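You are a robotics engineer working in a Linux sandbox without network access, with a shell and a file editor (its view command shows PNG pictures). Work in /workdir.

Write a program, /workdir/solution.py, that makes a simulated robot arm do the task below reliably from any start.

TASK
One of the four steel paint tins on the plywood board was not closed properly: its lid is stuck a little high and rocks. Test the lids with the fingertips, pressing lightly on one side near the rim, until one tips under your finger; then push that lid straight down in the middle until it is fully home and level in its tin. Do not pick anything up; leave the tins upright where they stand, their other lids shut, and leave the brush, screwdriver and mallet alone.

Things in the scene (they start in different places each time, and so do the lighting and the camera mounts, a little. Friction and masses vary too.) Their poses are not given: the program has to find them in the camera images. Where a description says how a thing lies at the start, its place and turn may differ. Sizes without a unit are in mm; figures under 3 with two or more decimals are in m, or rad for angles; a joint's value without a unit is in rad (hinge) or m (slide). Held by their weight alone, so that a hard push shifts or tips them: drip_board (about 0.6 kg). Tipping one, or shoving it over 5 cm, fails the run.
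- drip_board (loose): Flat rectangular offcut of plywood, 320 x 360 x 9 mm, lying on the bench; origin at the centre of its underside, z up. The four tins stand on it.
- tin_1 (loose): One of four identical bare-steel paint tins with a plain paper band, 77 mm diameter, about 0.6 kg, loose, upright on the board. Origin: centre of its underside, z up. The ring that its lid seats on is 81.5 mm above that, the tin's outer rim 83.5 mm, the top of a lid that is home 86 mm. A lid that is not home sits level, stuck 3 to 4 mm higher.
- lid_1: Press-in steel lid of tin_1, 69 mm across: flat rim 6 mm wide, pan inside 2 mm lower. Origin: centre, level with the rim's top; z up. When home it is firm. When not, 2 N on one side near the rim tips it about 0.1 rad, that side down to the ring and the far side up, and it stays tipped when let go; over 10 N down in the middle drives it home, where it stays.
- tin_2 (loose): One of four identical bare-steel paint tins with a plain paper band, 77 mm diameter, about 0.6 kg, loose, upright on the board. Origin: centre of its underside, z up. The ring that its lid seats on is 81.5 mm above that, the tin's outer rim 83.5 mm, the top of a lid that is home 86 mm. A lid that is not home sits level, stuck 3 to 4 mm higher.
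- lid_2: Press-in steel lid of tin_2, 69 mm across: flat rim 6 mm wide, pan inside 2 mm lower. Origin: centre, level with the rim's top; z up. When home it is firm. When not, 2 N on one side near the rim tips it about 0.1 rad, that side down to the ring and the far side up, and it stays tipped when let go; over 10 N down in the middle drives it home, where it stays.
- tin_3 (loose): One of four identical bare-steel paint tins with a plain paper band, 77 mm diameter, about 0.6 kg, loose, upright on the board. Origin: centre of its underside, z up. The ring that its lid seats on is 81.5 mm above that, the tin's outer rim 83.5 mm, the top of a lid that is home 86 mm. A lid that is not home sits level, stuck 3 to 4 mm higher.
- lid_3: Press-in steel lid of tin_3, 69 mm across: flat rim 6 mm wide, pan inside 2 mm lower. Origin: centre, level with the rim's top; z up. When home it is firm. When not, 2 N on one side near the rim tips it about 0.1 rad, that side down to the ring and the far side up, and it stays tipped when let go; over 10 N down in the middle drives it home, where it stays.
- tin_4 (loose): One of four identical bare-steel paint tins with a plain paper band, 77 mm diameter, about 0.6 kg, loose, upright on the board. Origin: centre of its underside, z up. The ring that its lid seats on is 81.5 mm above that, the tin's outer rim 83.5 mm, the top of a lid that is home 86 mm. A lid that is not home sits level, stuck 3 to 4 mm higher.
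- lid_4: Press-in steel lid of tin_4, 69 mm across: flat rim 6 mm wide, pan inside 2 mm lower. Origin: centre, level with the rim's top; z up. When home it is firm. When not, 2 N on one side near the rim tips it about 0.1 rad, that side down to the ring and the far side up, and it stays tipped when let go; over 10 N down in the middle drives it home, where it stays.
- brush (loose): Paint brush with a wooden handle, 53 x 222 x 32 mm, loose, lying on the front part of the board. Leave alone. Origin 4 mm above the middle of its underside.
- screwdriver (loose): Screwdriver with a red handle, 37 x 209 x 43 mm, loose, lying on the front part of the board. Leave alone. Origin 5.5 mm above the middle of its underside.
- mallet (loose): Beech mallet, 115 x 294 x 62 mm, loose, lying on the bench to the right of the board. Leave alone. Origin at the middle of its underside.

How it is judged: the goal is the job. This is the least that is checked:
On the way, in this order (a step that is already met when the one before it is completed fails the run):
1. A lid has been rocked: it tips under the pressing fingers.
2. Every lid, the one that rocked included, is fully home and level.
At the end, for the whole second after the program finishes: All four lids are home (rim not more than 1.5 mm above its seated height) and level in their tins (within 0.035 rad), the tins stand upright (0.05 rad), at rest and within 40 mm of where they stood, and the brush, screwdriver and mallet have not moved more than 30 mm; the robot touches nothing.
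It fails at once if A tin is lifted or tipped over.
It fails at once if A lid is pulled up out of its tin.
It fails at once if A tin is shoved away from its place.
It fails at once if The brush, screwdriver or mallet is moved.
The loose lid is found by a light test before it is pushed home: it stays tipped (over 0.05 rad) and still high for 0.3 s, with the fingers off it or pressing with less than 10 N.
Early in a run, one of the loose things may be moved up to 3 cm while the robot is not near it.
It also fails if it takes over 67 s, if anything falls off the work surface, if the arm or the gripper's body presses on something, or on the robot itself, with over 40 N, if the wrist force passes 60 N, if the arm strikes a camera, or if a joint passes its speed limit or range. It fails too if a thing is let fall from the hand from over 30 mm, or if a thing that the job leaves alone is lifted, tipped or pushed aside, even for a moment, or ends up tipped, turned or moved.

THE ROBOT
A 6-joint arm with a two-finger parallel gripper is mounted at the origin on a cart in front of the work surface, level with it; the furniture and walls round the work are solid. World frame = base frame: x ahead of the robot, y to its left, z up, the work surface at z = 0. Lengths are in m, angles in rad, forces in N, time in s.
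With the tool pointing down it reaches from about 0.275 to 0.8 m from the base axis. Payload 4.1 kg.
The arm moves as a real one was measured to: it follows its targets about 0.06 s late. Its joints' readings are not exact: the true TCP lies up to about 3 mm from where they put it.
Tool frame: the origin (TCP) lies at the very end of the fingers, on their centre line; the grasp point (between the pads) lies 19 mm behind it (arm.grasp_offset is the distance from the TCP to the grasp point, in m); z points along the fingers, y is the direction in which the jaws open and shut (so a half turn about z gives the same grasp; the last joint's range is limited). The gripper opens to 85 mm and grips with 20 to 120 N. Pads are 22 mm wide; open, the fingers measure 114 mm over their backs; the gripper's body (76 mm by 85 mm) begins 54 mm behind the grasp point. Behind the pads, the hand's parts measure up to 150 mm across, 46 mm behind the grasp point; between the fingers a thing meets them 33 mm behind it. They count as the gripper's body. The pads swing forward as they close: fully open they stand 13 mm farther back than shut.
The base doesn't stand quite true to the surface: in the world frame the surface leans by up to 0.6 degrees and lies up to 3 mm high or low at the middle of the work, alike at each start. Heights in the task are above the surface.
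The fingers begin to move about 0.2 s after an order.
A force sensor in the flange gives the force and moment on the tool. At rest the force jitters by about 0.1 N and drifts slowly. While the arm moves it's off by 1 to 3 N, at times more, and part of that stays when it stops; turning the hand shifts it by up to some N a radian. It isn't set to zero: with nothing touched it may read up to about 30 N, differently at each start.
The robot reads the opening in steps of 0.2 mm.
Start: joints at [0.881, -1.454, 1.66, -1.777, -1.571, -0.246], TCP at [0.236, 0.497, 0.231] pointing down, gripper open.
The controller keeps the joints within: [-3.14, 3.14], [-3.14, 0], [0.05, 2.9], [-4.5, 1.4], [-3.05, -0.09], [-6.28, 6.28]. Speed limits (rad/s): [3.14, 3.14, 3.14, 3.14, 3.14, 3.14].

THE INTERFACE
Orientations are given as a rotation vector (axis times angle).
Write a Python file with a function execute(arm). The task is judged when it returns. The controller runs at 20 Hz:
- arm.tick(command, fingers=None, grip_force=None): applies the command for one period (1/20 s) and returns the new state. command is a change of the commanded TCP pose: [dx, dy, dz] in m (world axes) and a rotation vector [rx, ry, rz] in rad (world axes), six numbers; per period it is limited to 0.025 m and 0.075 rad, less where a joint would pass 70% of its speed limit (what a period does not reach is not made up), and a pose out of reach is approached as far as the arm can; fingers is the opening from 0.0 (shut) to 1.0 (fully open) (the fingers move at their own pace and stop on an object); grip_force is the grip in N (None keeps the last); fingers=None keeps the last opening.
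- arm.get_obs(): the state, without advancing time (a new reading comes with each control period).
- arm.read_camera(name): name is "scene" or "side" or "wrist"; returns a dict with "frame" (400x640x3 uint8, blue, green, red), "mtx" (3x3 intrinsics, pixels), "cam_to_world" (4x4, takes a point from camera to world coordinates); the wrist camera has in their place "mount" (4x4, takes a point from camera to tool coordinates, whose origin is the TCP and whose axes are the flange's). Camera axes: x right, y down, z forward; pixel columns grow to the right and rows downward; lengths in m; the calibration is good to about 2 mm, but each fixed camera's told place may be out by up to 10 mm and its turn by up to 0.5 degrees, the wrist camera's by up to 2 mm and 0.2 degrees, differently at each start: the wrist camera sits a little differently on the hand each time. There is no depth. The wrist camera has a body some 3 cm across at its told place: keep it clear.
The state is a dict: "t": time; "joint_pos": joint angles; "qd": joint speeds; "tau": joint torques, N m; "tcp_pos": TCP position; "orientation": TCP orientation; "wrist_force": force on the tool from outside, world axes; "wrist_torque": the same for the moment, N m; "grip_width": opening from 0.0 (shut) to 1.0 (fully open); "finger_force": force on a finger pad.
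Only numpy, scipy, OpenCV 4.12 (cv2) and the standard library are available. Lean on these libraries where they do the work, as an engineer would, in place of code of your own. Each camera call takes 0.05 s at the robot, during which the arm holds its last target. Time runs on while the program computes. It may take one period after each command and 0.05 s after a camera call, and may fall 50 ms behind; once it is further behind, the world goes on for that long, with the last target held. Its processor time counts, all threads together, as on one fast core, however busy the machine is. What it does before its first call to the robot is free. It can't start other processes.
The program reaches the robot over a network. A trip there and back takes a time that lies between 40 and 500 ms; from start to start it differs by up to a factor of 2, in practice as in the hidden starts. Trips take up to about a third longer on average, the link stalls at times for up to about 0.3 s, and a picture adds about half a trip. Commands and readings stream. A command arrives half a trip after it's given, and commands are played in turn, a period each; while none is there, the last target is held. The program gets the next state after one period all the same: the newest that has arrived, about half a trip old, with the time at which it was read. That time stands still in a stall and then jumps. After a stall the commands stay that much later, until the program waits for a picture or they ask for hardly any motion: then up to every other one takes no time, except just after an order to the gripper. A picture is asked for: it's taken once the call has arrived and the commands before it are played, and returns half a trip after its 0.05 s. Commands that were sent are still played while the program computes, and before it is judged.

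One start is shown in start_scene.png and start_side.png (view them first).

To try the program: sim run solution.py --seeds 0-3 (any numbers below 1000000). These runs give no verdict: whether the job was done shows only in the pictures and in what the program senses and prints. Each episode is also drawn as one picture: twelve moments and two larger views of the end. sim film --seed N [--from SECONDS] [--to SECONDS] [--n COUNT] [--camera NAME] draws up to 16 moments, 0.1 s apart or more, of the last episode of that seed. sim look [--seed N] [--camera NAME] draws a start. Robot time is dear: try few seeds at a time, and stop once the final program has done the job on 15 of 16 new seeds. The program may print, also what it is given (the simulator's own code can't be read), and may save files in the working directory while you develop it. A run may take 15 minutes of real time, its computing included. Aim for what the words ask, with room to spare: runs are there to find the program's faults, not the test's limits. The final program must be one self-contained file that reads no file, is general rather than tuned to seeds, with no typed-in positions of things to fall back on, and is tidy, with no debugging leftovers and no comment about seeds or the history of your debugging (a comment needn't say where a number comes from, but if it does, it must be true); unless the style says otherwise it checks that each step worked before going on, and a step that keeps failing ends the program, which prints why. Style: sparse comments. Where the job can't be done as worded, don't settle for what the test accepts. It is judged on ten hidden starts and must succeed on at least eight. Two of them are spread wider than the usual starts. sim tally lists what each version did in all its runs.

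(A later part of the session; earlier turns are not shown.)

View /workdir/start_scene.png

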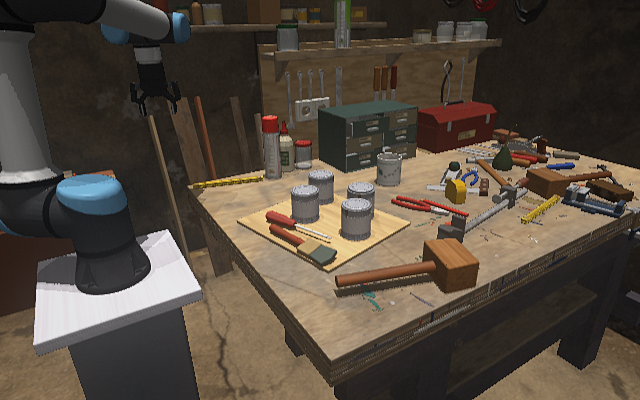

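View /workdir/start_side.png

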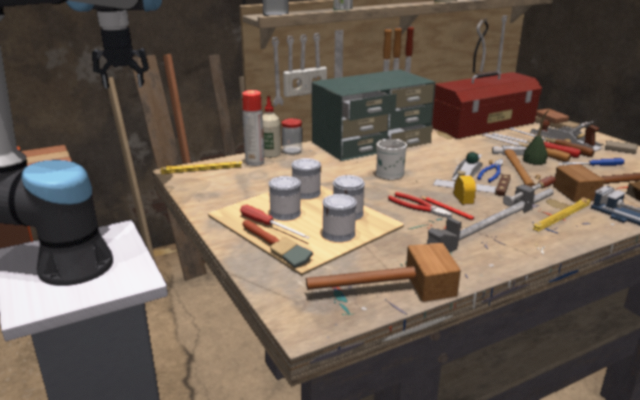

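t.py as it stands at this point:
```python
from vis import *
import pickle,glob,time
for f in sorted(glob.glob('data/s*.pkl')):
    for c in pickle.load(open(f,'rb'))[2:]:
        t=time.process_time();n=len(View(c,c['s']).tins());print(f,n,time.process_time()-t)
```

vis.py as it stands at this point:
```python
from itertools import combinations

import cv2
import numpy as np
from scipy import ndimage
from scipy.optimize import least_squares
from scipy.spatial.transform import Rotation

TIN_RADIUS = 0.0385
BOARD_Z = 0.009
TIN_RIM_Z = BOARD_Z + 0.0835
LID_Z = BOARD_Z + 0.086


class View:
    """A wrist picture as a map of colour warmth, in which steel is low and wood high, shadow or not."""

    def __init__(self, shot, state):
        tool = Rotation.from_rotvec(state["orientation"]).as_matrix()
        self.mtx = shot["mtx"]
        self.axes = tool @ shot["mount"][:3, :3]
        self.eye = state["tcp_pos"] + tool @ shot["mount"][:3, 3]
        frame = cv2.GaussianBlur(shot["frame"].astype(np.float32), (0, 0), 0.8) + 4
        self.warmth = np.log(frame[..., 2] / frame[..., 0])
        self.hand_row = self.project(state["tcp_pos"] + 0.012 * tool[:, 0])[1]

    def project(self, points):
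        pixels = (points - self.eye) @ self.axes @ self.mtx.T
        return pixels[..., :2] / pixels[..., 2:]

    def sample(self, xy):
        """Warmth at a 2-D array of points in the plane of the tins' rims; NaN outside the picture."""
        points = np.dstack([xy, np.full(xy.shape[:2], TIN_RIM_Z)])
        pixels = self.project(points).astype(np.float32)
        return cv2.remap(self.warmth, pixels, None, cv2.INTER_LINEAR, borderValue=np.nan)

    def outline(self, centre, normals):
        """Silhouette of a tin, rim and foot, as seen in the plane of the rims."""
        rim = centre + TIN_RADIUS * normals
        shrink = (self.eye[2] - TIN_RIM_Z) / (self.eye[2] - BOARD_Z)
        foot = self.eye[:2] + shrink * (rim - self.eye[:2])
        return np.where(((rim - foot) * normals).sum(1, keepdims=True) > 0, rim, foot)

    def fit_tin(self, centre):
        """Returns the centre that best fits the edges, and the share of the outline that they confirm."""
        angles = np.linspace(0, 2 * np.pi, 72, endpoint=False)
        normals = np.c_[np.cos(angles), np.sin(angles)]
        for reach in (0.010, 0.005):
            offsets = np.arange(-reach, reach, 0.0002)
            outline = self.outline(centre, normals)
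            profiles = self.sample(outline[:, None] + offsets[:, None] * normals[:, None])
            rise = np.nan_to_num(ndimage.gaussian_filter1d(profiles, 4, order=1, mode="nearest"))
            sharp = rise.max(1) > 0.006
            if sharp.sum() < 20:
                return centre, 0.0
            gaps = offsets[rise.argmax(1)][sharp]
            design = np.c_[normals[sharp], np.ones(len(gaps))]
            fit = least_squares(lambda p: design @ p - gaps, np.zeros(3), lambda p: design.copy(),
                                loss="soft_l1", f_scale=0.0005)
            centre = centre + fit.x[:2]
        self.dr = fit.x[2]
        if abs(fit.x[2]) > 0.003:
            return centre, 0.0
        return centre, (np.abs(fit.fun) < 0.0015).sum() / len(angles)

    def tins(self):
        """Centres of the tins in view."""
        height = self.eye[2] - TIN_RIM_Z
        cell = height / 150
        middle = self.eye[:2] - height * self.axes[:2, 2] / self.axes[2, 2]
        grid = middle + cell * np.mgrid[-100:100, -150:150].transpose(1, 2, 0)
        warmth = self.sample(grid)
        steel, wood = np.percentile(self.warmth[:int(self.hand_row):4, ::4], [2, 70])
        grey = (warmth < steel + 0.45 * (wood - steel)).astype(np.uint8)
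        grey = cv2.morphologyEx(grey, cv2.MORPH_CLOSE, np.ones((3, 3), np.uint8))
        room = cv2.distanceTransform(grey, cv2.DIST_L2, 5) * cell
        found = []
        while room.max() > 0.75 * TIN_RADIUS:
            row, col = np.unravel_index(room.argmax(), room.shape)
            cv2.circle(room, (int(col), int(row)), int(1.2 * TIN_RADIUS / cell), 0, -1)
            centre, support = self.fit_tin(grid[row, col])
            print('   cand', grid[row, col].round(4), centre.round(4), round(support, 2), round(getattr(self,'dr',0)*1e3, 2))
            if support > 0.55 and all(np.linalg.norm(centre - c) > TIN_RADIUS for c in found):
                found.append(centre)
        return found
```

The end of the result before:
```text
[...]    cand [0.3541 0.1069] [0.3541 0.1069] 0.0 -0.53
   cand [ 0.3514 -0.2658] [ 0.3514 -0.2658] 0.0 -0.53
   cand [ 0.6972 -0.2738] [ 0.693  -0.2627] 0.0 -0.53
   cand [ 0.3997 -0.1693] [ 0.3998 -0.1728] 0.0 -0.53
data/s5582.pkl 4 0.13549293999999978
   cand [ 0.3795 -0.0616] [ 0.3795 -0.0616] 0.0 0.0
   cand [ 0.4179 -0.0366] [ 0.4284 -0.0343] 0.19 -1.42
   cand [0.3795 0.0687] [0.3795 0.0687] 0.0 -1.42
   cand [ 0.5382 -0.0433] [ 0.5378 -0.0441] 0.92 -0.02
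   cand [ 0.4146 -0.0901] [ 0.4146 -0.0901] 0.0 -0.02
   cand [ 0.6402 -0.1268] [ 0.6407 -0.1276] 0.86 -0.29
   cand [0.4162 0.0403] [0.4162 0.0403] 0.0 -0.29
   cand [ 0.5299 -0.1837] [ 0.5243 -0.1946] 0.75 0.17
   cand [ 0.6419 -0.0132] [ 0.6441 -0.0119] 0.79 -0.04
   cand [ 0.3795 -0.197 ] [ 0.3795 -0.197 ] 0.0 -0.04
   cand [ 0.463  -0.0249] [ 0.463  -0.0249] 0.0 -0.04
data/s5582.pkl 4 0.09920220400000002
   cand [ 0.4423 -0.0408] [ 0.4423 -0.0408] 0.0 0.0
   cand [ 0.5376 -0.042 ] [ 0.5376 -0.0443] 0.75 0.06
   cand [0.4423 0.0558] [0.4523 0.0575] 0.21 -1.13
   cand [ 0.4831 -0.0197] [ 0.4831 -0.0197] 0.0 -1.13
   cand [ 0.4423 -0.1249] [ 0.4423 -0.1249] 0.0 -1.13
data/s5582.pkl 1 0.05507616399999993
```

```bash
cd /workdir; grep -v "print('   cand'" vis.py > p2.py; cat >> p2.py <<'E'
import pickle
R=Rotation
def execute(arm):
    s=arm.get_obs(); P=[s['tcp_pos'].copy(),R.from_rotvec(s['orientation'])]
    out=[];log=[]
    def tick(d):
        s=arm.tick(d,fingers=0.);P[0]=P[0]+d[:3];log.append(np.r_[s['t'],P[0],s['tcp_pos'],s['wrist_force'],s['wrist_torque']]);return s
    def hold(n): return np.mean([tick(np.zeros(6))['wrist_force'][2] for i in range(n)][-3:])
    def move(p,r,T):
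        n=int(T*20);d=np.r_[np.array(p)-P[0],(r*P[1].inv()).as_rotvec()]
        u=np.linspace(0,1,n+1);u=np.diff(u*u*(3-2*u))
        for k in u: tick(d*k)
        P[1]=r
    def snap():
        hold(5)
        c=arm.read_camera('wrist');c['s']=tick(np.zeros(6));out.append(c);return View(c,c['s'])
    def press(xy):
        move([*xy,.108],D,.7);f0=hold(9)
        while P[0][2]>.085:
            s=tick(np.r_[0,0,-.00015,0,0,0])
            if s['wrist_force'][2]-f0>4.5:break
        f=hold(10)-f0;print(xy,s['t'],s['tcp_pos'][2],P[0][2],log[-1][6],f)
        move([*xy,.108],D,.4)
    D=R.from_rotvec([np.pi,0,0])
    move([.51,0,.38],R.from_rotvec([0,-.2,0])*D,2.2)
    for c in snap().tins():
        h=[c[0]-.058,c[1]-.019,.135]
        move(h,D,1.);c,q=snap().fit_tin(c);print(c,q)
        press(c+[0,.028])
        move(h,D,.6);snap()
        press(c)
    pickle.dump((out,np.array(log)),open('data/f.pkl','wb'))
E
sim run p2.py --seeds 0
cat > t.py <<'E'
import pickle,numpy as np,cv2
out,L=pickle.load(open('data/f.pkl','rb'))
cv2.imwrite('m.png',cv2.resize(np.vstack([np.hstack([c['frame'][:240,190:430] for c in out[k::2]]) for k in (1,2)]),None,fx=2,fy=2))
try:
    import matplotlib; matplotlib.use('Agg'); import matplotlib.pyplot as p
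    f,a=p.subplots(2,1,figsize=(20,10),sharex=True);a[0].plot(L[:,0],L[:,[3,6]]);a[0].set_ylim(.088,.11);a[1].plot(L[:,0],L[:,7:10]-L[0,7:10]);a[0].grid();a[1].grid();f.tight_layout();f.savefig('g.png')
except Exception as e: print(e)
E
python3 t.py
```

View /workdir/m.png

```text
seed 0: ran (65.5 s)
  peaks (forces smoothed over 0.04 s; joint_speed as a share of its limit): {'wrist_N': 15.6, 'joint_speed': 0.29}
  printed:
    [ 0.52557528 -0.19197125] 1.0
    [ 0.52557528 -0.16397125] 9.2167 0.09745660979886096 0.09660000000000021 0.09717860656083488 9.723604570408156
    [ 0.52557528 -0.19197125] 16.95 0.0955260970598701 0.09450000000000024 0.09531323420754215 13.016544617155553
    [ 0.64363766 -0.0118651 ] 1.0
    [0.64363766 0.0161349 ] 24.9583 0.09637712154814307 0.09480000000000023 0.09594411765881708 13.772451698882467
    [ 0.64363766 -0.0118651 ] 33.375 0.09452946587365231 0.09300000000000025 0.09421170043915944 15.095314275119852
    [ 0.6407013 -0.1262037] 1.0
    [ 0.6407013 -0.0982037] 41.25 0.09652613408795196 0.09540000000000022 0.09626177661358118 10.067084562780671
    [ 0.6407013 -0.1262037] 49.25 0.0947225792148978 0.09360000000000024 0.09450386944747426 11.406870078669595
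    [ 0.53874252 -0.04331043] 0.9305555555555556
    [ 0.53874252 -0.01531043] 56.7 0.09745195287318853 0.0966000000000002 0.09711332843344861 9.740733609279236
    [ 0.53874252 -0.04331043] 63.1417 0.09939742000197752 0.09840000000000015 0.0988330326192385 7.607597422259035
seed 0 drawn, picture: /workdir/pics/film_5_0.png
1 run
No module named 'matplotlib'
```

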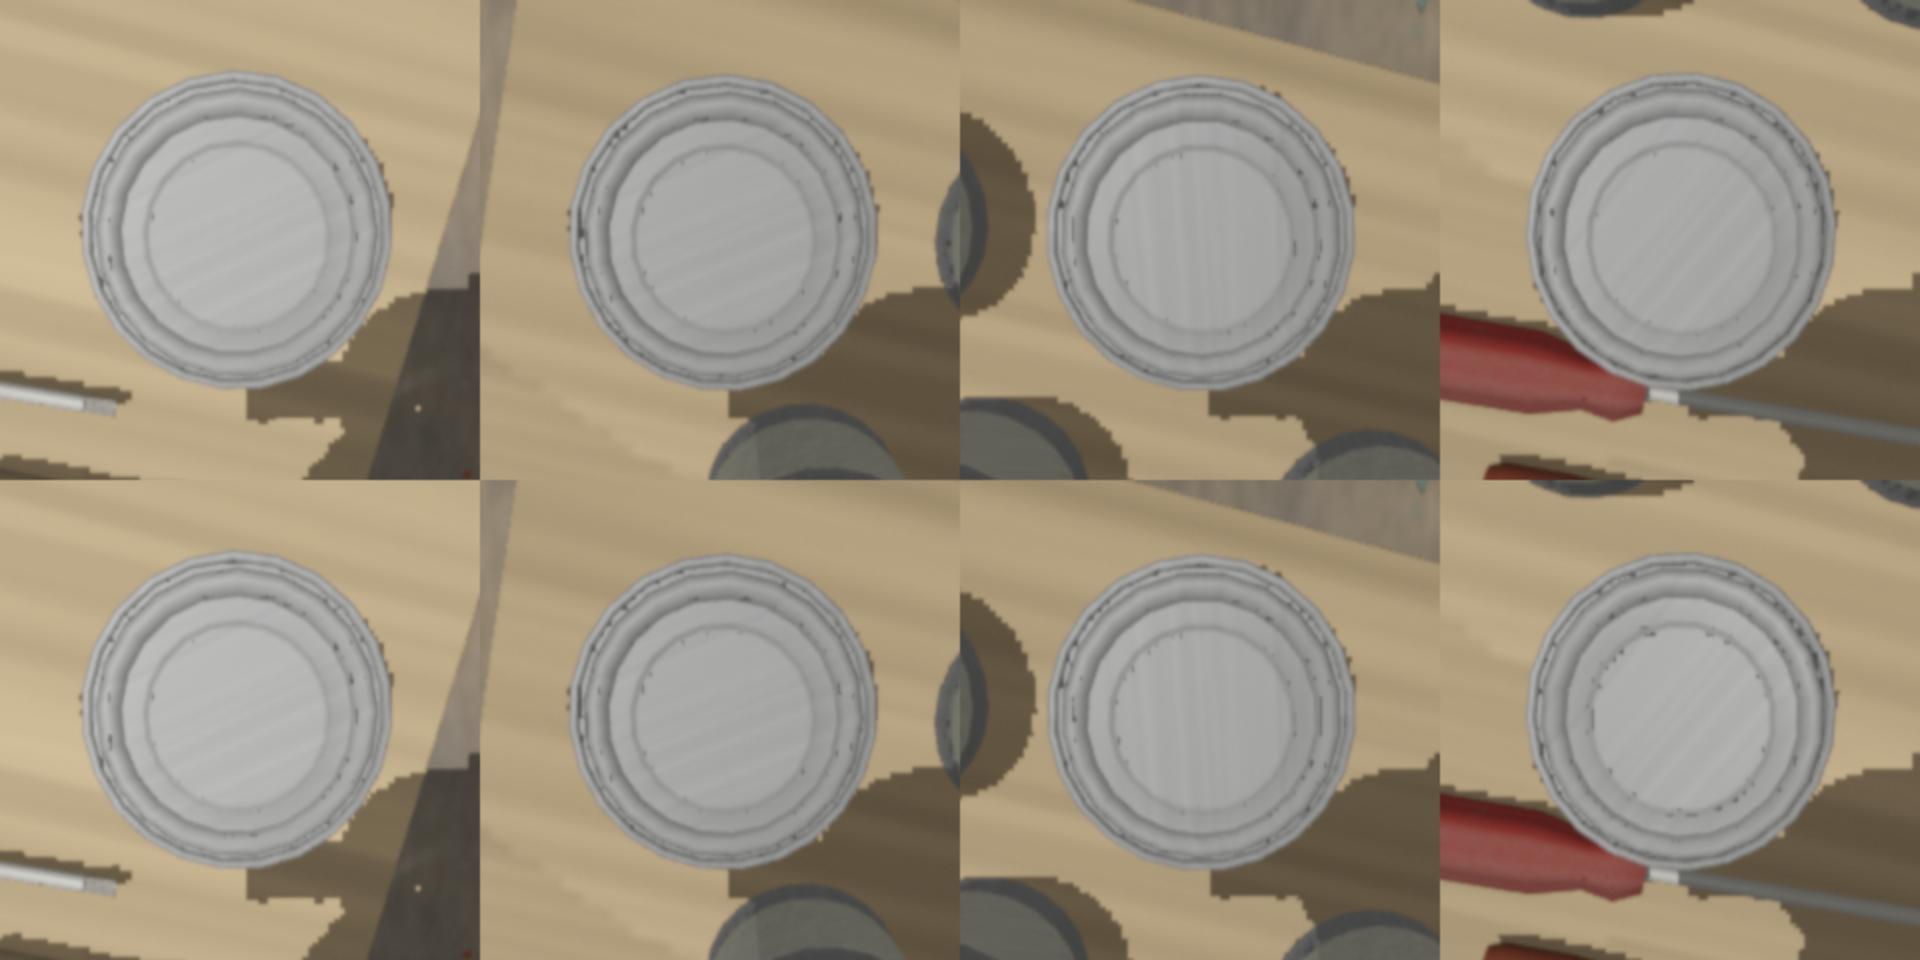

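```bash
cd /workdir; cat > plot.py <<'E'
import pickle,numpy as np,cv2,sys
L=pickle.load(open(sys.argv[1],'rb'))[1]
rows=[]
T=17
for t0 in np.arange(0,L[-1,0],T):
    im=np.full((330,1900,3),255,np.uint8)
    X=(L[:,0]-t0)/T*1900
    for k in range(0,330,30): cv2.line(im,(0,k),(1900,k),(220,220,220) if k else (0,0,0))
    for k in range(T): cv2.putText(im,str(int(t0+k)),(int(k/T*1900),325),0,.4,(0,0,0))
    for y,c in (((.112-L[:,3])*15000,(0,160,0)),((.112-L[:,6])*15000,(255,0,0)),(270-(L[:,9]-L[0,9])*15,(0,0,255))):
        cv2.polylines(im,[np.c_[X,y].astype(np.int32)],False,c)
    rows.append(im)
cv2.imwrite('g.png',np.vstack(rows))
E
python3 plot.py data/f.pkl; python3 -c "
import pickle,numpy as np
np.set_printoptions(precision=2,suppress=True,linewidth=150)
L=pickle.load(open('data/f.pkl','rb'))[1]
for a,b in((24.3,25.8),(54.8,57.3)):
  M=L[(L[:,0]>a)&(L[:,0]<b)];print(np.c_[M[:,0],M[:,[3,6]]*1e3,M[:,7:10]-M[0,7:10]])"
```

View /workdir/g.png

```text
[[ 24.31  96.75  97.84   0.     0.     0.  ]
 [ 24.35  96.6   97.72   0.29   0.09   0.09]
 [ 24.39  96.45  97.65   0.14   0.07   0.22]
 [ 24.46  96.3   97.54  -0.11  -0.14   0.2 ]
 [ 24.48  96.15  97.47  -0.09   0.15  -0.02]
 [ 24.5   96.    97.42  -0.2   -0.02   0.17]
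 [ 24.6   95.85  97.11  -0.05   0.58   0.43]
 [ 24.66  95.7   96.94  -0.22   0.8    0.42]
 [ 24.71  95.55  96.79  -0.58   0.56   1.02]
 [ 24.74  95.4   96.73  -1.08   0.56   1.8 ]
 [ 24.79  95.25  96.64  -1.41   0.83   2.49]
 [ 24.83  95.1   96.57  -1.71   1.15   3.31]
 [ 24.89  94.95  96.47  -2.25   1.23   4.36]
 [ 24.96  94.8   96.38  -3.19   1.31   5.89]
 [ 25.01  94.8   96.32  -3.66   1.24   7.21]
 [ 25.05  94.8   96.26  -3.21   1.2    7.78]
 [ 25.11  94.8   96.2   -3.68   1.44   8.64]
 [ 25.12  94.8   96.18  -3.73   1.38   9.26]
 [ 25.18  94.8   96.12  -4.06   1.47  10.24]
 [ 25.25  94.8   96.05  -4.35   1.44  11.79]
 [ 25.31  94.8   95.98  -4.76   1.83  13.35]
 [ 25.34  94.8   95.95  -5.12   2.06  13.77]
 [ 25.4   94.8   95.94  -4.89   1.7   13.71]
 [ 25.43  94.8   95.94  -4.97   1.87  13.44]
 [ 25.51  95.37  95.95  -4.8    1.78  13.65]
 [ 25.55  96.86  95.94  -4.93   1.63  13.55]
 [ 25.6   98.98  95.95  -4.91   1.73  13.57]
 [ 25.66 101.4   95.99  -4.39   1.88  12.33]
 [ 25.69 103.82  96.12  -3.26   1.33   8.84]
 [ 25.76 105.94  96.95  -0.31   0.71   0.18]
 [ 25.78 107.43  97.61  -0.37   0.83   0.01]
 [ 25.78 108.    97.61  -0.37   0.83   0.01]
 [ 25.78 108.53  97.61  -0.37   0.83   0.01]
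 [ 25.78 110.    97.61  -0.37   0.83   0.01]]
[[ 54.82 102.15 102.9    0.     0.     0.  ]
 [ 54.89 102.   102.66  -0.14   0.17  -0.17]
 [ 54.92 101.85 102.57  -0.34   0.42  -0.29]
 [ 54.97 101.7  102.44  -0.51   0.27  -0.31]
 [ 55.05 101.55 102.19  -0.63   0.23  -0.63]
 [ 55.1  101.4  102.04  -0.34   0.08  -0.7 ]
 [ 55.15 101.25 101.89  -0.26  -0.17  -0.66]
 [ 55.2  101.1  101.75  -0.16   0.12  -0.52]
 [ 55.25 100.95 101.59  -0.25   0.31  -0.39]
 [ 55.3  100.8  101.45  -0.13  -0.    -0.51]
 [ 55.32 100.65 101.39  -0.03   0.31  -0.46]
 [ 55.39 100.5  101.17  -0.11   0.47  -0.19]
 [ 55.44 100.35 101.02   0.02   0.31  -0.23]
 [ 55.47 100.2  100.96  -0.03   0.57   0.58]
 [ 55.53 100.05 100.81  -0.48   0.38   1.01]
 [ 55.59  99.9  100.64  -0.56   0.49   1.03]
 [ 55.64  99.75 100.5   -0.62   0.57   1.27]
 [ 55.69  99.6  100.35  -0.82   0.49   1.55]
 [ 55.74  99.45 100.2   -0.69   0.67   1.53]
 [ 55.77  99.3  100.11  -0.87   0.7    1.36]
 [ 55.83  99.15  99.92  -0.87   1.01   1.04]
 [ 55.89  99.    99.75  -0.83   1.09   1.36]
 [ 55.95  98.85  99.57  -0.94   0.83   1.26]
 [ 56.    98.7   99.42  -0.72   0.84   1.39]
 [ 56.05  98.55  99.27  -0.87   0.88   1.32]
 [ 56.08  98.4   99.17  -0.7    1.01   1.25]
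 [ 56.15  98.25  98.97  -0.86   0.81   1.14]
 [ 56.2   98.1   98.82  -0.92   0.87   0.69]
 [ 56.25  97.95  98.67  -0.83   1.03   0.86]
 [ 56.3   97.8   98.52  -0.86   1.09   0.57]
 [ 56.35  97.65  98.38  -0.45   1.04   0.83]
 [ 56.4   97.5   98.23  -0.56   0.95   0.89]
 [ 56.45  97.35  98.07  -0.64   0.89   1.01]
 [ 56.5   97.2   97.93  -0.35   0.81   0.97]
 [ 56.55  97.05  97.79  -0.03   1.08   1.54]
 [ 56.6   96.9   97.66  -0.49   1.45   2.32]
 [ 56.64  96.75  97.57  -0.59   1.58   3.27]
 [ 56.7   96.6   97.45  -1.35   1.94   4.53]
 [ 56.75  96.6   97.36  -1.72   1.9    5.52]
 [ 56.8   96.6   97.26  -2.4    1.99   6.61]
 [ 56.85  96.6   97.18  -2.79   2.03   7.86]
 [ 56.9   96.6   97.12  -3.21   2.25   9.23]
 [ 56.94  96.6   97.1   -3.41   2.31   8.85]
 [ 56.99  96.6   97.11  -3.39   2.19   8.76]
 [ 57.03  96.6   97.11  -3.68   2.21   8.79]
 [ 57.1   96.6   97.11  -3.14   2.26   8.6 ]
 [ 57.15  96.6   97.11  -3.33   2.32   8.72]
 [ 57.19  96.6   97.11  -3.38   2.34   8.78]
 [ 57.25  97.09  97.11  -3.29   2.25   8.69]
 [ 57.28  98.38  97.11  -3.42   2.26   8.74]]
```

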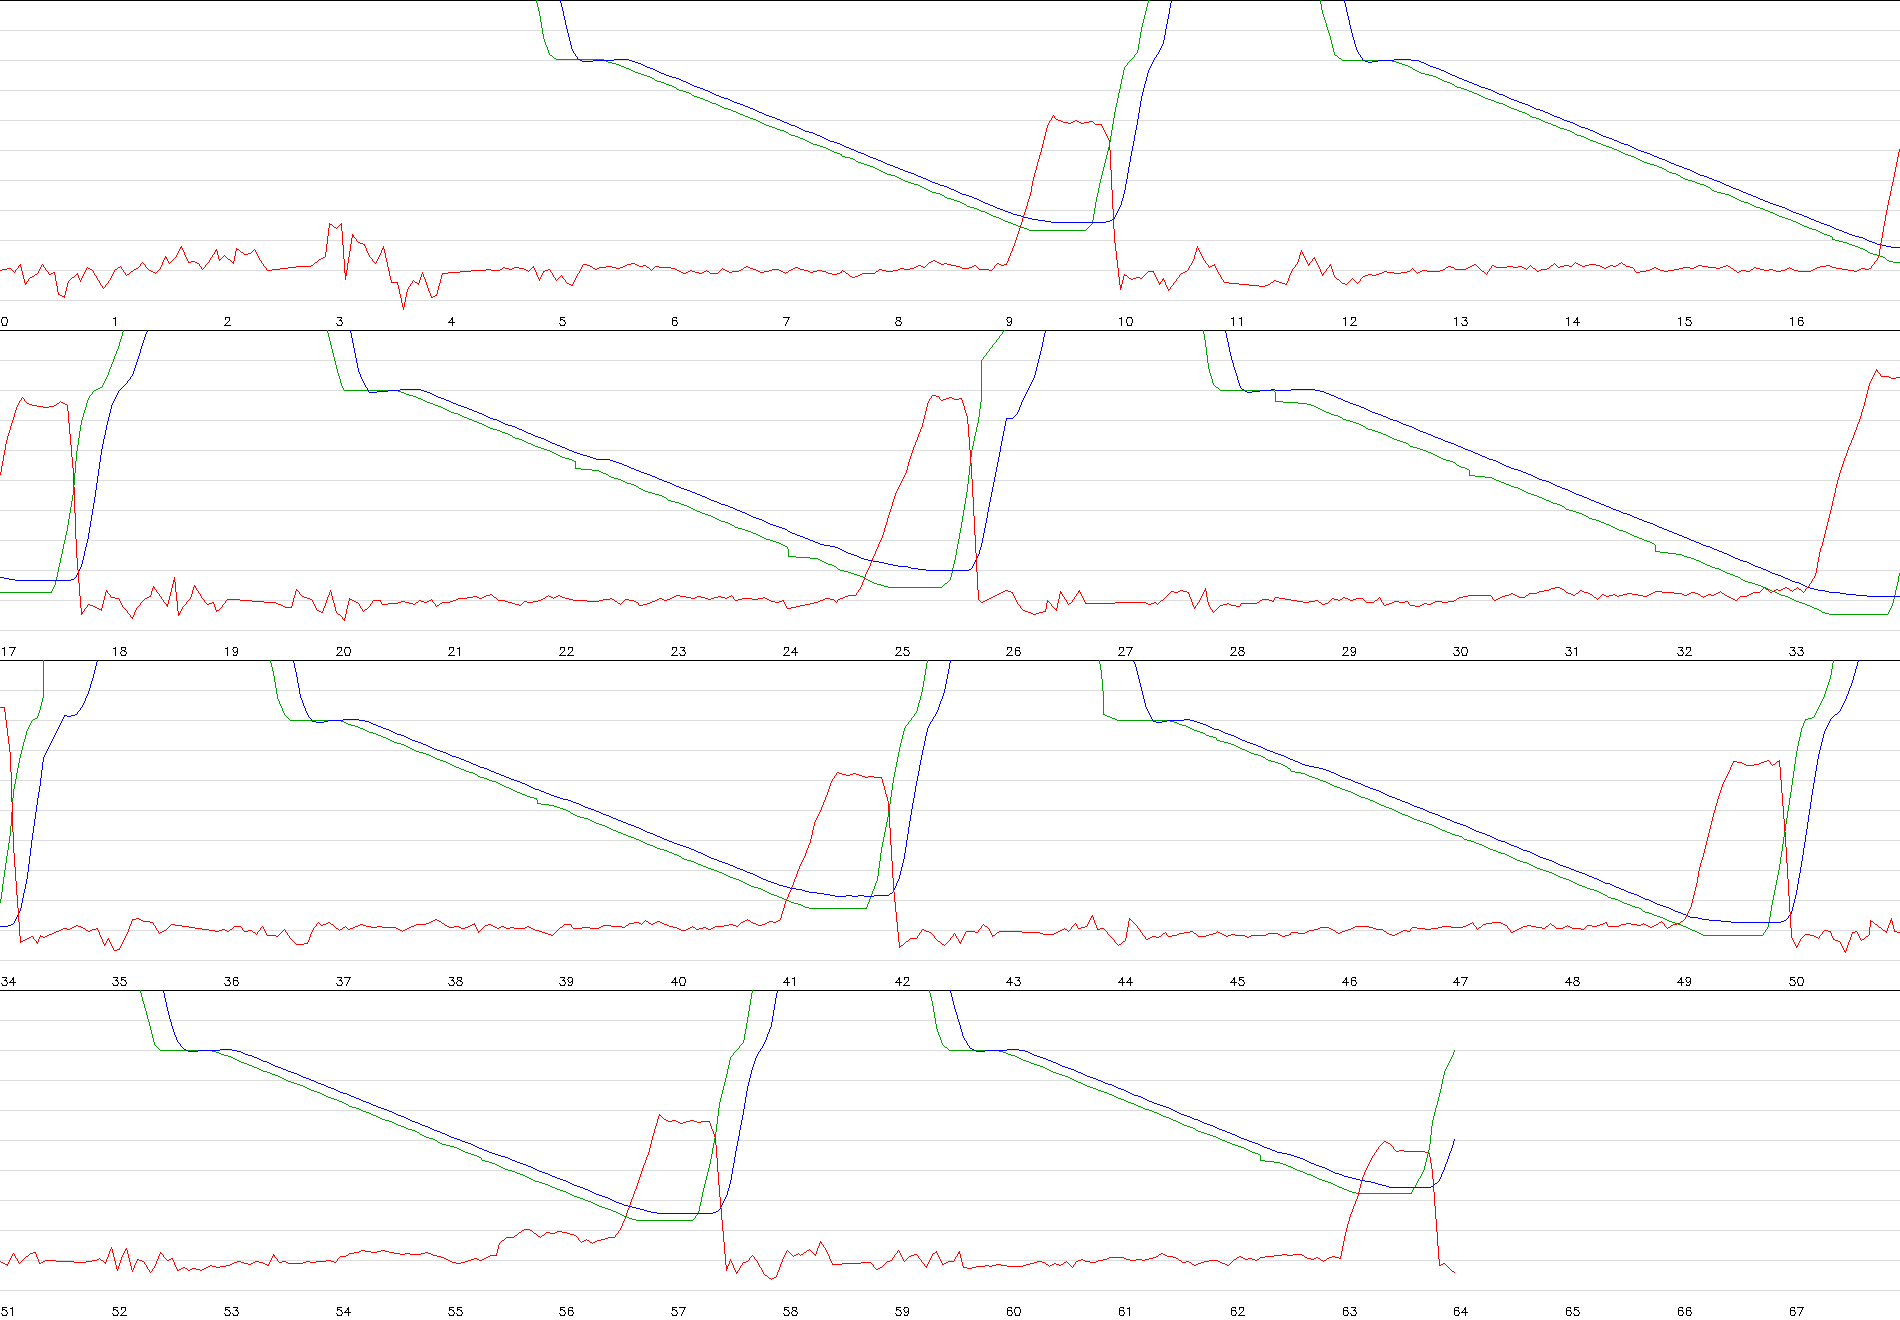

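```bash
cd /workdir; cat > solution.py <<'E'
"""Finds the paint tin whose lid rocks under a light press, and pushes that lid home."""
from itertools import combinations

import cv2
import numpy as np
from scipy import ndimage
from scipy.optimize import least_squares
from scipy.spatial.distance import pdist
from scipy.spatial.transform import Rotation

TIN_COUNT = 4
TIN_RADIUS = 0.0385
MAX_TIN_SPREAD = 0.37
BOARD_Z = 0.009
TIN_RIM_Z = BOARD_Z + 0.0835
LID_Z = BOARD_Z + 0.086
PAN_DEPTH = 0.002
PRESS_RADIUS = 0.029

HEIGHT_DOUBT = 0.007
LID_CLEARANCE = 0.0065
HOME_TOLERANCE = 0.0007
HOVER_Z = 0.16
REACH = 0.8
DOWN = Rotation.from_rotvec([np.pi, 0, 0])
SURVEY_TURN = Rotation.from_rotvec([0, -0.2, 0]) * DOWN
SURVEY_POINTS = [(0.51, 0, 0.40), (0.45, -0.15, 0.40), (0.45, 0.15, 0.40),
                 (0.60, 0.15, 0.40), (0.60, -0.15, 0.40)]

TOUCH_FORCE = 2.5
TEST_FORCES = (4.0, 5.5)
PUSH_FORCES = (18.0, 28.0)
ARM_STIFFNESS = 15e3
CONTACT_STIFFNESS = 15e3
PERIOD = 0.05


class StepFailed(Exception):
    pass


class View:
    """A wrist picture as a map of colour warmth: steel is low and wood high, in shadow too."""

    def __init__(self, shot, state):
        tool = Rotation.from_rotvec(state["orientation"]).as_matrix()
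        self.mtx = shot["mtx"]
        self.axes = tool @ shot["mount"][:3, :3]
        self.eye = state["tcp_pos"] + tool @ shot["mount"][:3, 3]
        frame = cv2.GaussianBlur(shot["frame"].astype(np.float32), (0, 0), 0.8) + 4
        self.fingertip_row = int(self.project(state["tcp_pos"] + 0.012 * tool[:, 0])[1])
        knuckle_row = self.fingertip_row + 55
        self.warmth = np.log(frame[:knuckle_row, :, 2] / frame[:knuckle_row, :, 0])

    def project(self, points):
        pixels = (points - self.eye) @ self.axes @ self.mtx.T
        return pixels[..., :2] / pixels[..., 2:]

    def sample(self, xy):
        """Warmth at a grid of points in the plane of the tins' rims; NaN outside the picture."""
        points = np.dstack([xy, np.full(xy.shape[:2], TIN_RIM_Z)])
        pixels = self.project(points).astype(np.float32)
        return cv2.remap(self.warmth, pixels, None, cv2.INTER_LINEAR, borderValue=np.nan)

    def outline(self, centre, normals):
        """Silhouette of a tin, rim and foot, as seen in the plane of the rims."""
        rim = centre + TIN_RADIUS * normals
        shrink = (self.eye[2] - TIN_RIM_Z) / (self.eye[2] - BOARD_Z)
        foot = self.eye[:2] + shrink * (rim - self.eye[:2])
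        return np.where(((rim - foot) * normals).sum(1, keepdims=True) > 0, rim, foot)

    def fit_tin(self, centre):
        """Refines a centre on the edges round it; None if they are not those of a tin."""
        angles = np.linspace(0, 2 * np.pi, 72, endpoint=False)
        normals = np.c_[np.cos(angles), np.sin(angles)]
        for span in (0.010, 0.005):
            offsets = np.arange(-span, span, 0.0002)
            outline = self.outline(centre, normals)
            profiles = self.sample(outline[:, None] + offsets[:, None] * normals[:, None])
            rise = np.nan_to_num(ndimage.gaussian_filter1d(profiles, 4, order=1, mode="nearest"))
            sharp = rise.max(1) > 0.005
            if sharp.sum() < 20:
                return None
            gaps = offsets[rise.argmax(1)][sharp]
            design = np.c_[normals[sharp], np.ones(len(gaps))]
            fit = least_squares(lambda p: design @ p - gaps, np.zeros(3), lambda p: design.copy(),
                                loss="soft_l1", f_scale=0.0005)
            centre = centre + fit.x[:2]
        support = (np.abs(fit.fun) < 0.0015).sum() / len(angles)
        radius_error = abs(fit.x[2])
        return centre if support > 0.55 and radius_error < 0.003 else None

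    def tins(self):
        """Centres of the tins in view."""
        height = self.eye[2] - TIN_RIM_Z
        cell = height / 150
        middle = self.eye[:2] - height * self.axes[:2, 2] / self.axes[2, 2]
        grid = middle + cell * np.mgrid[-100:100, -150:150].transpose(1, 2, 0)
        steel, wood = np.percentile(self.warmth[:self.fingertip_row:4, ::4], [2, 70])
        grey = (self.sample(grid) < steel + 0.45 * (wood - steel)).astype(np.uint8)
        grey = cv2.morphologyEx(grey, cv2.MORPH_CLOSE, np.ones((3, 3), np.uint8))
        room = cv2.distanceTransform(grey, cv2.DIST_L2, 5) * cell
        found = []
        while room.max() > 0.75 * TIN_RADIUS:
            row, col = np.unravel_index(room.argmax(), room.shape)
            cv2.circle(room, (int(col), int(row)), int(1.2 * TIN_RADIUS / cell), 0, -1)
            centre = self.fit_tin(grid[row, col])
            if centre is not None and is_new(centre, found):
                found.append(centre)
        return found


def is_new(centre, known):
    return all(np.linalg.norm(centre - other) > TIN_RADIUS for other in known)


class Hand:
    """Moves the shut gripper, keeping track of the commanded pose."""

    def __init__(self, arm):
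        self.arm = arm
        self.camera_offset = DOWN.apply(arm.read_camera("wrist")["mount"][:3, 3])[:2]
        self.state = arm.tick(np.zeros(6), fingers=0.0)
        self.target = np.array(self.state["tcp_pos"])
        self.turn = Rotation.from_rotvec(self.state["orientation"])

    def step(self, shift=(0, 0, 0), spin=(0, 0, 0)):
        self.target = self.target + shift
        self.state = self.arm.tick(np.r_[shift, spin].astype(float))
        return self.state

    def move(self, point, turn=DOWN):
        shift = np.asarray(point) - self.target
        spin = (turn * self.turn.inv()).as_rotvec()
        duration = max(0.15, 2.4 * np.sqrt(np.linalg.norm(shift)), 1.5 * np.linalg.norm(spin))
        phase = np.linspace(0, 1, int(np.ceil(duration / PERIOD)) + 1)
        for share in np.diff(phase ** 2 * (3 - 2 * phase)):
            self.step(share * shift, share * spin)
        self.turn = turn

    def rise_to(self, z):
        self.move([*self.target[:2], max(z, self.target[2])], self.turn)

    def settle(self):
        for _ in range(50):
            state = self.step()
            if np.linalg.norm(state["tcp_pos"] - self.target) < 0.0003 and np.abs(state["qd"]).max() < 0.01:
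                return state
        raise StepFailed(f"the hand did not reach {self.target.round(3)}")

    def look(self):
        for _ in range(4):
            self.step()
        shot = self.arm.read_camera("wrist")
        return View(shot, self.settle())

    def press(self, xy, start_z, floor_z, force, dwell=1):
        """Presses down until `force` has been felt for `dwell` periods, then lets go.

        Returns the height of the surface, or None if there is none above floor_z.
        """
        self.move([*xy, start_z])
        self.settle()
        zero = np.mean([self.step()["wrist_force"][2] for _ in range(3)])
        # Readings come late, so the target may lead them only by the squeeze that gives a safe force.
        lead = max(6.5, 1.5 * force) * (1 / ARM_STIFFNESS + 1 / CONTACT_STIFFNESS)
        for _ in range(240):
            load = self.state["wrist_force"][2] - zero
            surface = self.state["tcp_pos"][2] + max(load, 0) / CONTACT_STIFFNESS
            if load > force:
                dwell -= 1
            if dwell == 0 or surface < floor_z:
                self.rise_to(start_z)
                return surface if dwell == 0 else None
            drop = 0 if load > force else np.clip(self.target[2] - (surface - lead), 0, 0.00025)
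            self.step((0, 0, -drop))
        raise StepFailed(f"a press never reached {force} N")


def survey(hand):
    """Looks over the bench until it has seen four tins close enough to share the board."""
    tins = []
    for point in SURVEY_POINTS:
        hand.move(point, SURVEY_TURN)
        seen = [tin for tin in hand.look().tins() if np.linalg.norm(tin) < REACH]
        tins = seen + [tin for tin in tins if is_new(tin, seen)]
        groups = [group for group in combinations(tins, TIN_COUNT) if pdist(group).max() < MAX_TIN_SPREAD]
        if groups:
            return sorted(min(groups, key=lambda group: pdist(group).sum()), key=lambda tin: tin[1])
    raise StepFailed(f"saw {len(tins)} tins, and no group of {TIN_COUNT}")


class Lid:
    def __init__(self, hand, centre):
        self.hand = hand
        self.centre = centre
        self.side = np.array([0, -np.copysign(PRESS_RADIUS, centre[1])])
        self.rim_z = None

    def locate(self):
        """Measures the centre from close above, as the tin may have been moved since it was seen."""
        for z in (HOVER_Z, HOVER_Z + 0.03, HOVER_Z + 0.06):
            self.hand.move([*(self.centre + (0.022, 0) - self.hand.camera_offset), z])
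            for tin in self.hand.look().tins():
                shift = np.linalg.norm(tin - self.centre)
                if shift < 0.045:
                    self.centre = tin
                    if shift < 0.015:
                        return
        raise StepFailed(f"lost sight of the tin at {self.centre.round(3)}")

    def rocks(self, expected_z, force):
        """Presses one side lightly. A lid that tipped then has its sunken middle above that side."""
        self.locate()
        spot, start_z = self.centre + self.side, expected_z + LID_CLEARANCE
        self.rim_z = self.hand.press(spot, start_z, LID_Z - 1.5 * HEIGHT_DOUBT, force)
        if self.rim_z is None:
            raise StepFailed(f"felt no lid at {self.centre.round(3)}")
        middle_z = self.hand.press(self.centre, self.rim_z + 0.0045, self.rim_z, TOUCH_FORCE)
        verdict = "firm" if middle_z is None else f"tipped, middle {1e3 * (middle_z - self.rim_z):+.1f} mm"
        print(f"Lid at {self.centre.round(3)}, rim at {1e3 * self.rim_z:.1f} mm: {verdict}")
        return middle_z is not None

    def push_home(self):
        """Pushes the middle, then checks it and the far side against the side that lay on the ring."""
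        floor_z = self.rim_z - 0.006
        for force in PUSH_FORCES:
            self.hand.press(self.centre, self.rim_z + 0.0045, floor_z, force, dwell=10)
            middle_z = self.hand.press(self.centre, self.rim_z, floor_z, TEST_FORCES[0])
            if middle_z is None or middle_z > self.rim_z - PAN_DEPTH + HOME_TOLERANCE:
                continue
            self.hand.rise_to(self.rim_z + 0.005)
            far_z = self.hand.press(self.centre - self.side, self.rim_z + 0.003, floor_z, TEST_FORCES[0])
            if far_z is not None and abs(far_z - middle_z - PAN_DEPTH) < HOME_TOLERANCE:
                print(f"Lid home and level after {force:.0f} N: middle {1e3 * (middle_z - self.rim_z):+.1f} mm, "
                      f"far side {1e3 * (far_z - self.rim_z):+.1f} mm")
                return
        raise StepFailed(f"the lid is not home and level after a push of {PUSH_FORCES[-1]:.0f} N")


def find_loose_lid(hand, lids):
    expected_z = LID_Z + HEIGHT_DOUBT
    for force in TEST_FORCES:
        for lid in lids:
            if lid.rocks(lid.rim_z or expected_z, force):
                return lid
            expected_z = lid.rim_z
            hand.rise_to(lid.rim_z + 0.012)
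        lids = sorted(lids, key=lambda lid: -lid.rim_z)
    raise StepFailed("no lid rocked")


def execute(arm):
    hand = Hand(arm)
    try:
        lids = [Lid(hand, centre) for centre in survey(hand)]
        if hand.state["grip_width"] > 0.05:
            raise StepFailed("the fingers did not shut")
        find_loose_lid(hand, lids).push_home()
    except StepFailed as reason:
        print(f"Stopped: {reason}")
    hand.rise_to(HOVER_Z)
E
cat > mkdbg.sh <<'E'
cp solution.py dbg.py; cat >> dbg.py <<'F'
_ex=execute
def execute(arm):
    import pickle
    log=[];out=[];P=[arm.get_obs()['tcp_pos'].copy()];tag=int(abs(arm.get_obs()['wrist_force'][0])*1000)
    class A:
        def tick(s,d,**k):
            s=arm.tick(d,**k);P[0]=P[0]+d[:3];log.append(np.r_[s['t'],P[0],s['tcp_pos'],s['wrist_force']]);return s
        def read_camera(s,n): return arm.read_camera(n)
    vi=View.__init__;pr=Hand.press
    def v(s,shot,st): out.append(dict(shot,s=st));vi(s,shot,st)
    peaks=[]
    def p(s,*a,**k):
        n=len(log);r=pr(s,*a,**k);peaks.append((n,len(log)));return r
    View.__init__=v;Hand.press=p
    try:_ex(A())
    finally:
        View.__init__=vi;Hand.press=pr
        L=np.array(log);pickle.dump((out,L),open(f'data/r{tag}.pkl','wb'))
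        print('tag',tag,'views',len(out),'peaks',[round(float(L[b-12:b+8,9].max()-np.percentile(L[a:b,9],35)),1) for a,b in peaks])
F
E
sh mkdbg.sh; sim run dbg.py --seeds 0-3
```

```text
seed 0: ran (38.56 s)
  peaks (forces smoothed over 0.04 s; joint_speed as a share of its limit): {'wrist_N': 36.67, 'joint_speed': 0.35}
  printed:
    Lid at [ 0.526 -0.192], rim at 97.8 mm: firm
    Lid at [ 0.641 -0.126], rim at 96.9 mm: firm
    Lid at [ 0.539 -0.043], rim at 97.8 mm: tipped, middle +1.8 mm
    Lid home and level after 18 N: middle -2.4 mm, far side -0.3 mm
    tag 5582 views 4 peaks [7.4, 0.3, 5.8, 0.5, 5.6, 4.2, 35.4, 11.0, 8.0]
seed 1: ran (37.39 s)
  peaks (forces smoothed over 0.04 s; joint_speed as a share of its limit): {'wrist_N': 31.22, 'joint_speed': 0.35}
  printed:
    Lid at [ 0.511 -0.006], rim at 97.6 mm: firm
    Lid at [0.601 0.07 ], rim at 97.0 mm: firm
    Lid at [0.494 0.161], rim at 97.9 mm: tipped, middle +1.9 mm
    Lid home and level after 18 N: middle -2.4 mm, far side -0.3 mm
    tag 1460 views 4 peaks [7.1, 0.9, 6.5, 0.3, 6.3, 5.9, 30.7, 11.4, 7.4]
seed 2: ran (42.5 s)
  peaks (forces smoothed over 0.04 s; joint_speed as a share of its limit): {'wrist_N': 32.37, 'joint_speed': 0.35}
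  printed:
    Lid at [ 0.539 -0.216], rim at 97.7 mm: firm
    Lid at [ 0.488 -0.12 ], rim at 97.9 mm: firm
    Lid at [ 0.594 -0.105], rim at 97.3 mm: firm
    Lid at [0.532 0.002], rim at 97.7 mm: tipped, middle +1.8 mm
    Lid home and level after 18 N: middle -2.3 mm, far side -0.3 mm
    tag 420 views 5 peaks [7.0, 0.9, 8.3, 1.0, 6.3, 0.4, 5.6, 7.5, 30.3, 9.8, 8.2]
seed 3: ran (42.77 s)
  peaks (forces smoothed over 0.04 s; joint_speed as a share of its limit): {'wrist_N': 27.88, 'joint_speed': 0.35}
  printed:
    Lid at [ 0.473 -0.244], rim at 98.2 mm: firm
    Lid at [ 0.585 -0.157], rim at 97.3 mm: firm
    Lid at [ 0.491 -0.094], rim at 97.9 mm: firm
    Lid at [ 0.581 -0.029], rim at 97.5 mm: tipped, middle +1.5 mm
    Lid home and level after 18 N: middle -2.3 mm, far side -0.2 mm
    tag 4981 views 5 peaks [7.2, 0.2, 6.5, 0.6, 7.6, 0.5, 5.7, 6.6, 27.3, 9.0, 7.2]
seed 0 drawn, picture: /workdir/pics/film_9_0.png
seed 1 drawn, picture: /workdir/pics/film_9_1.png
seed 2 drawn, picture: /workdir/pics/film_9_2.png
seed 3 drawn, picture: /workdir/pics/film_9_3.png
4 run
```

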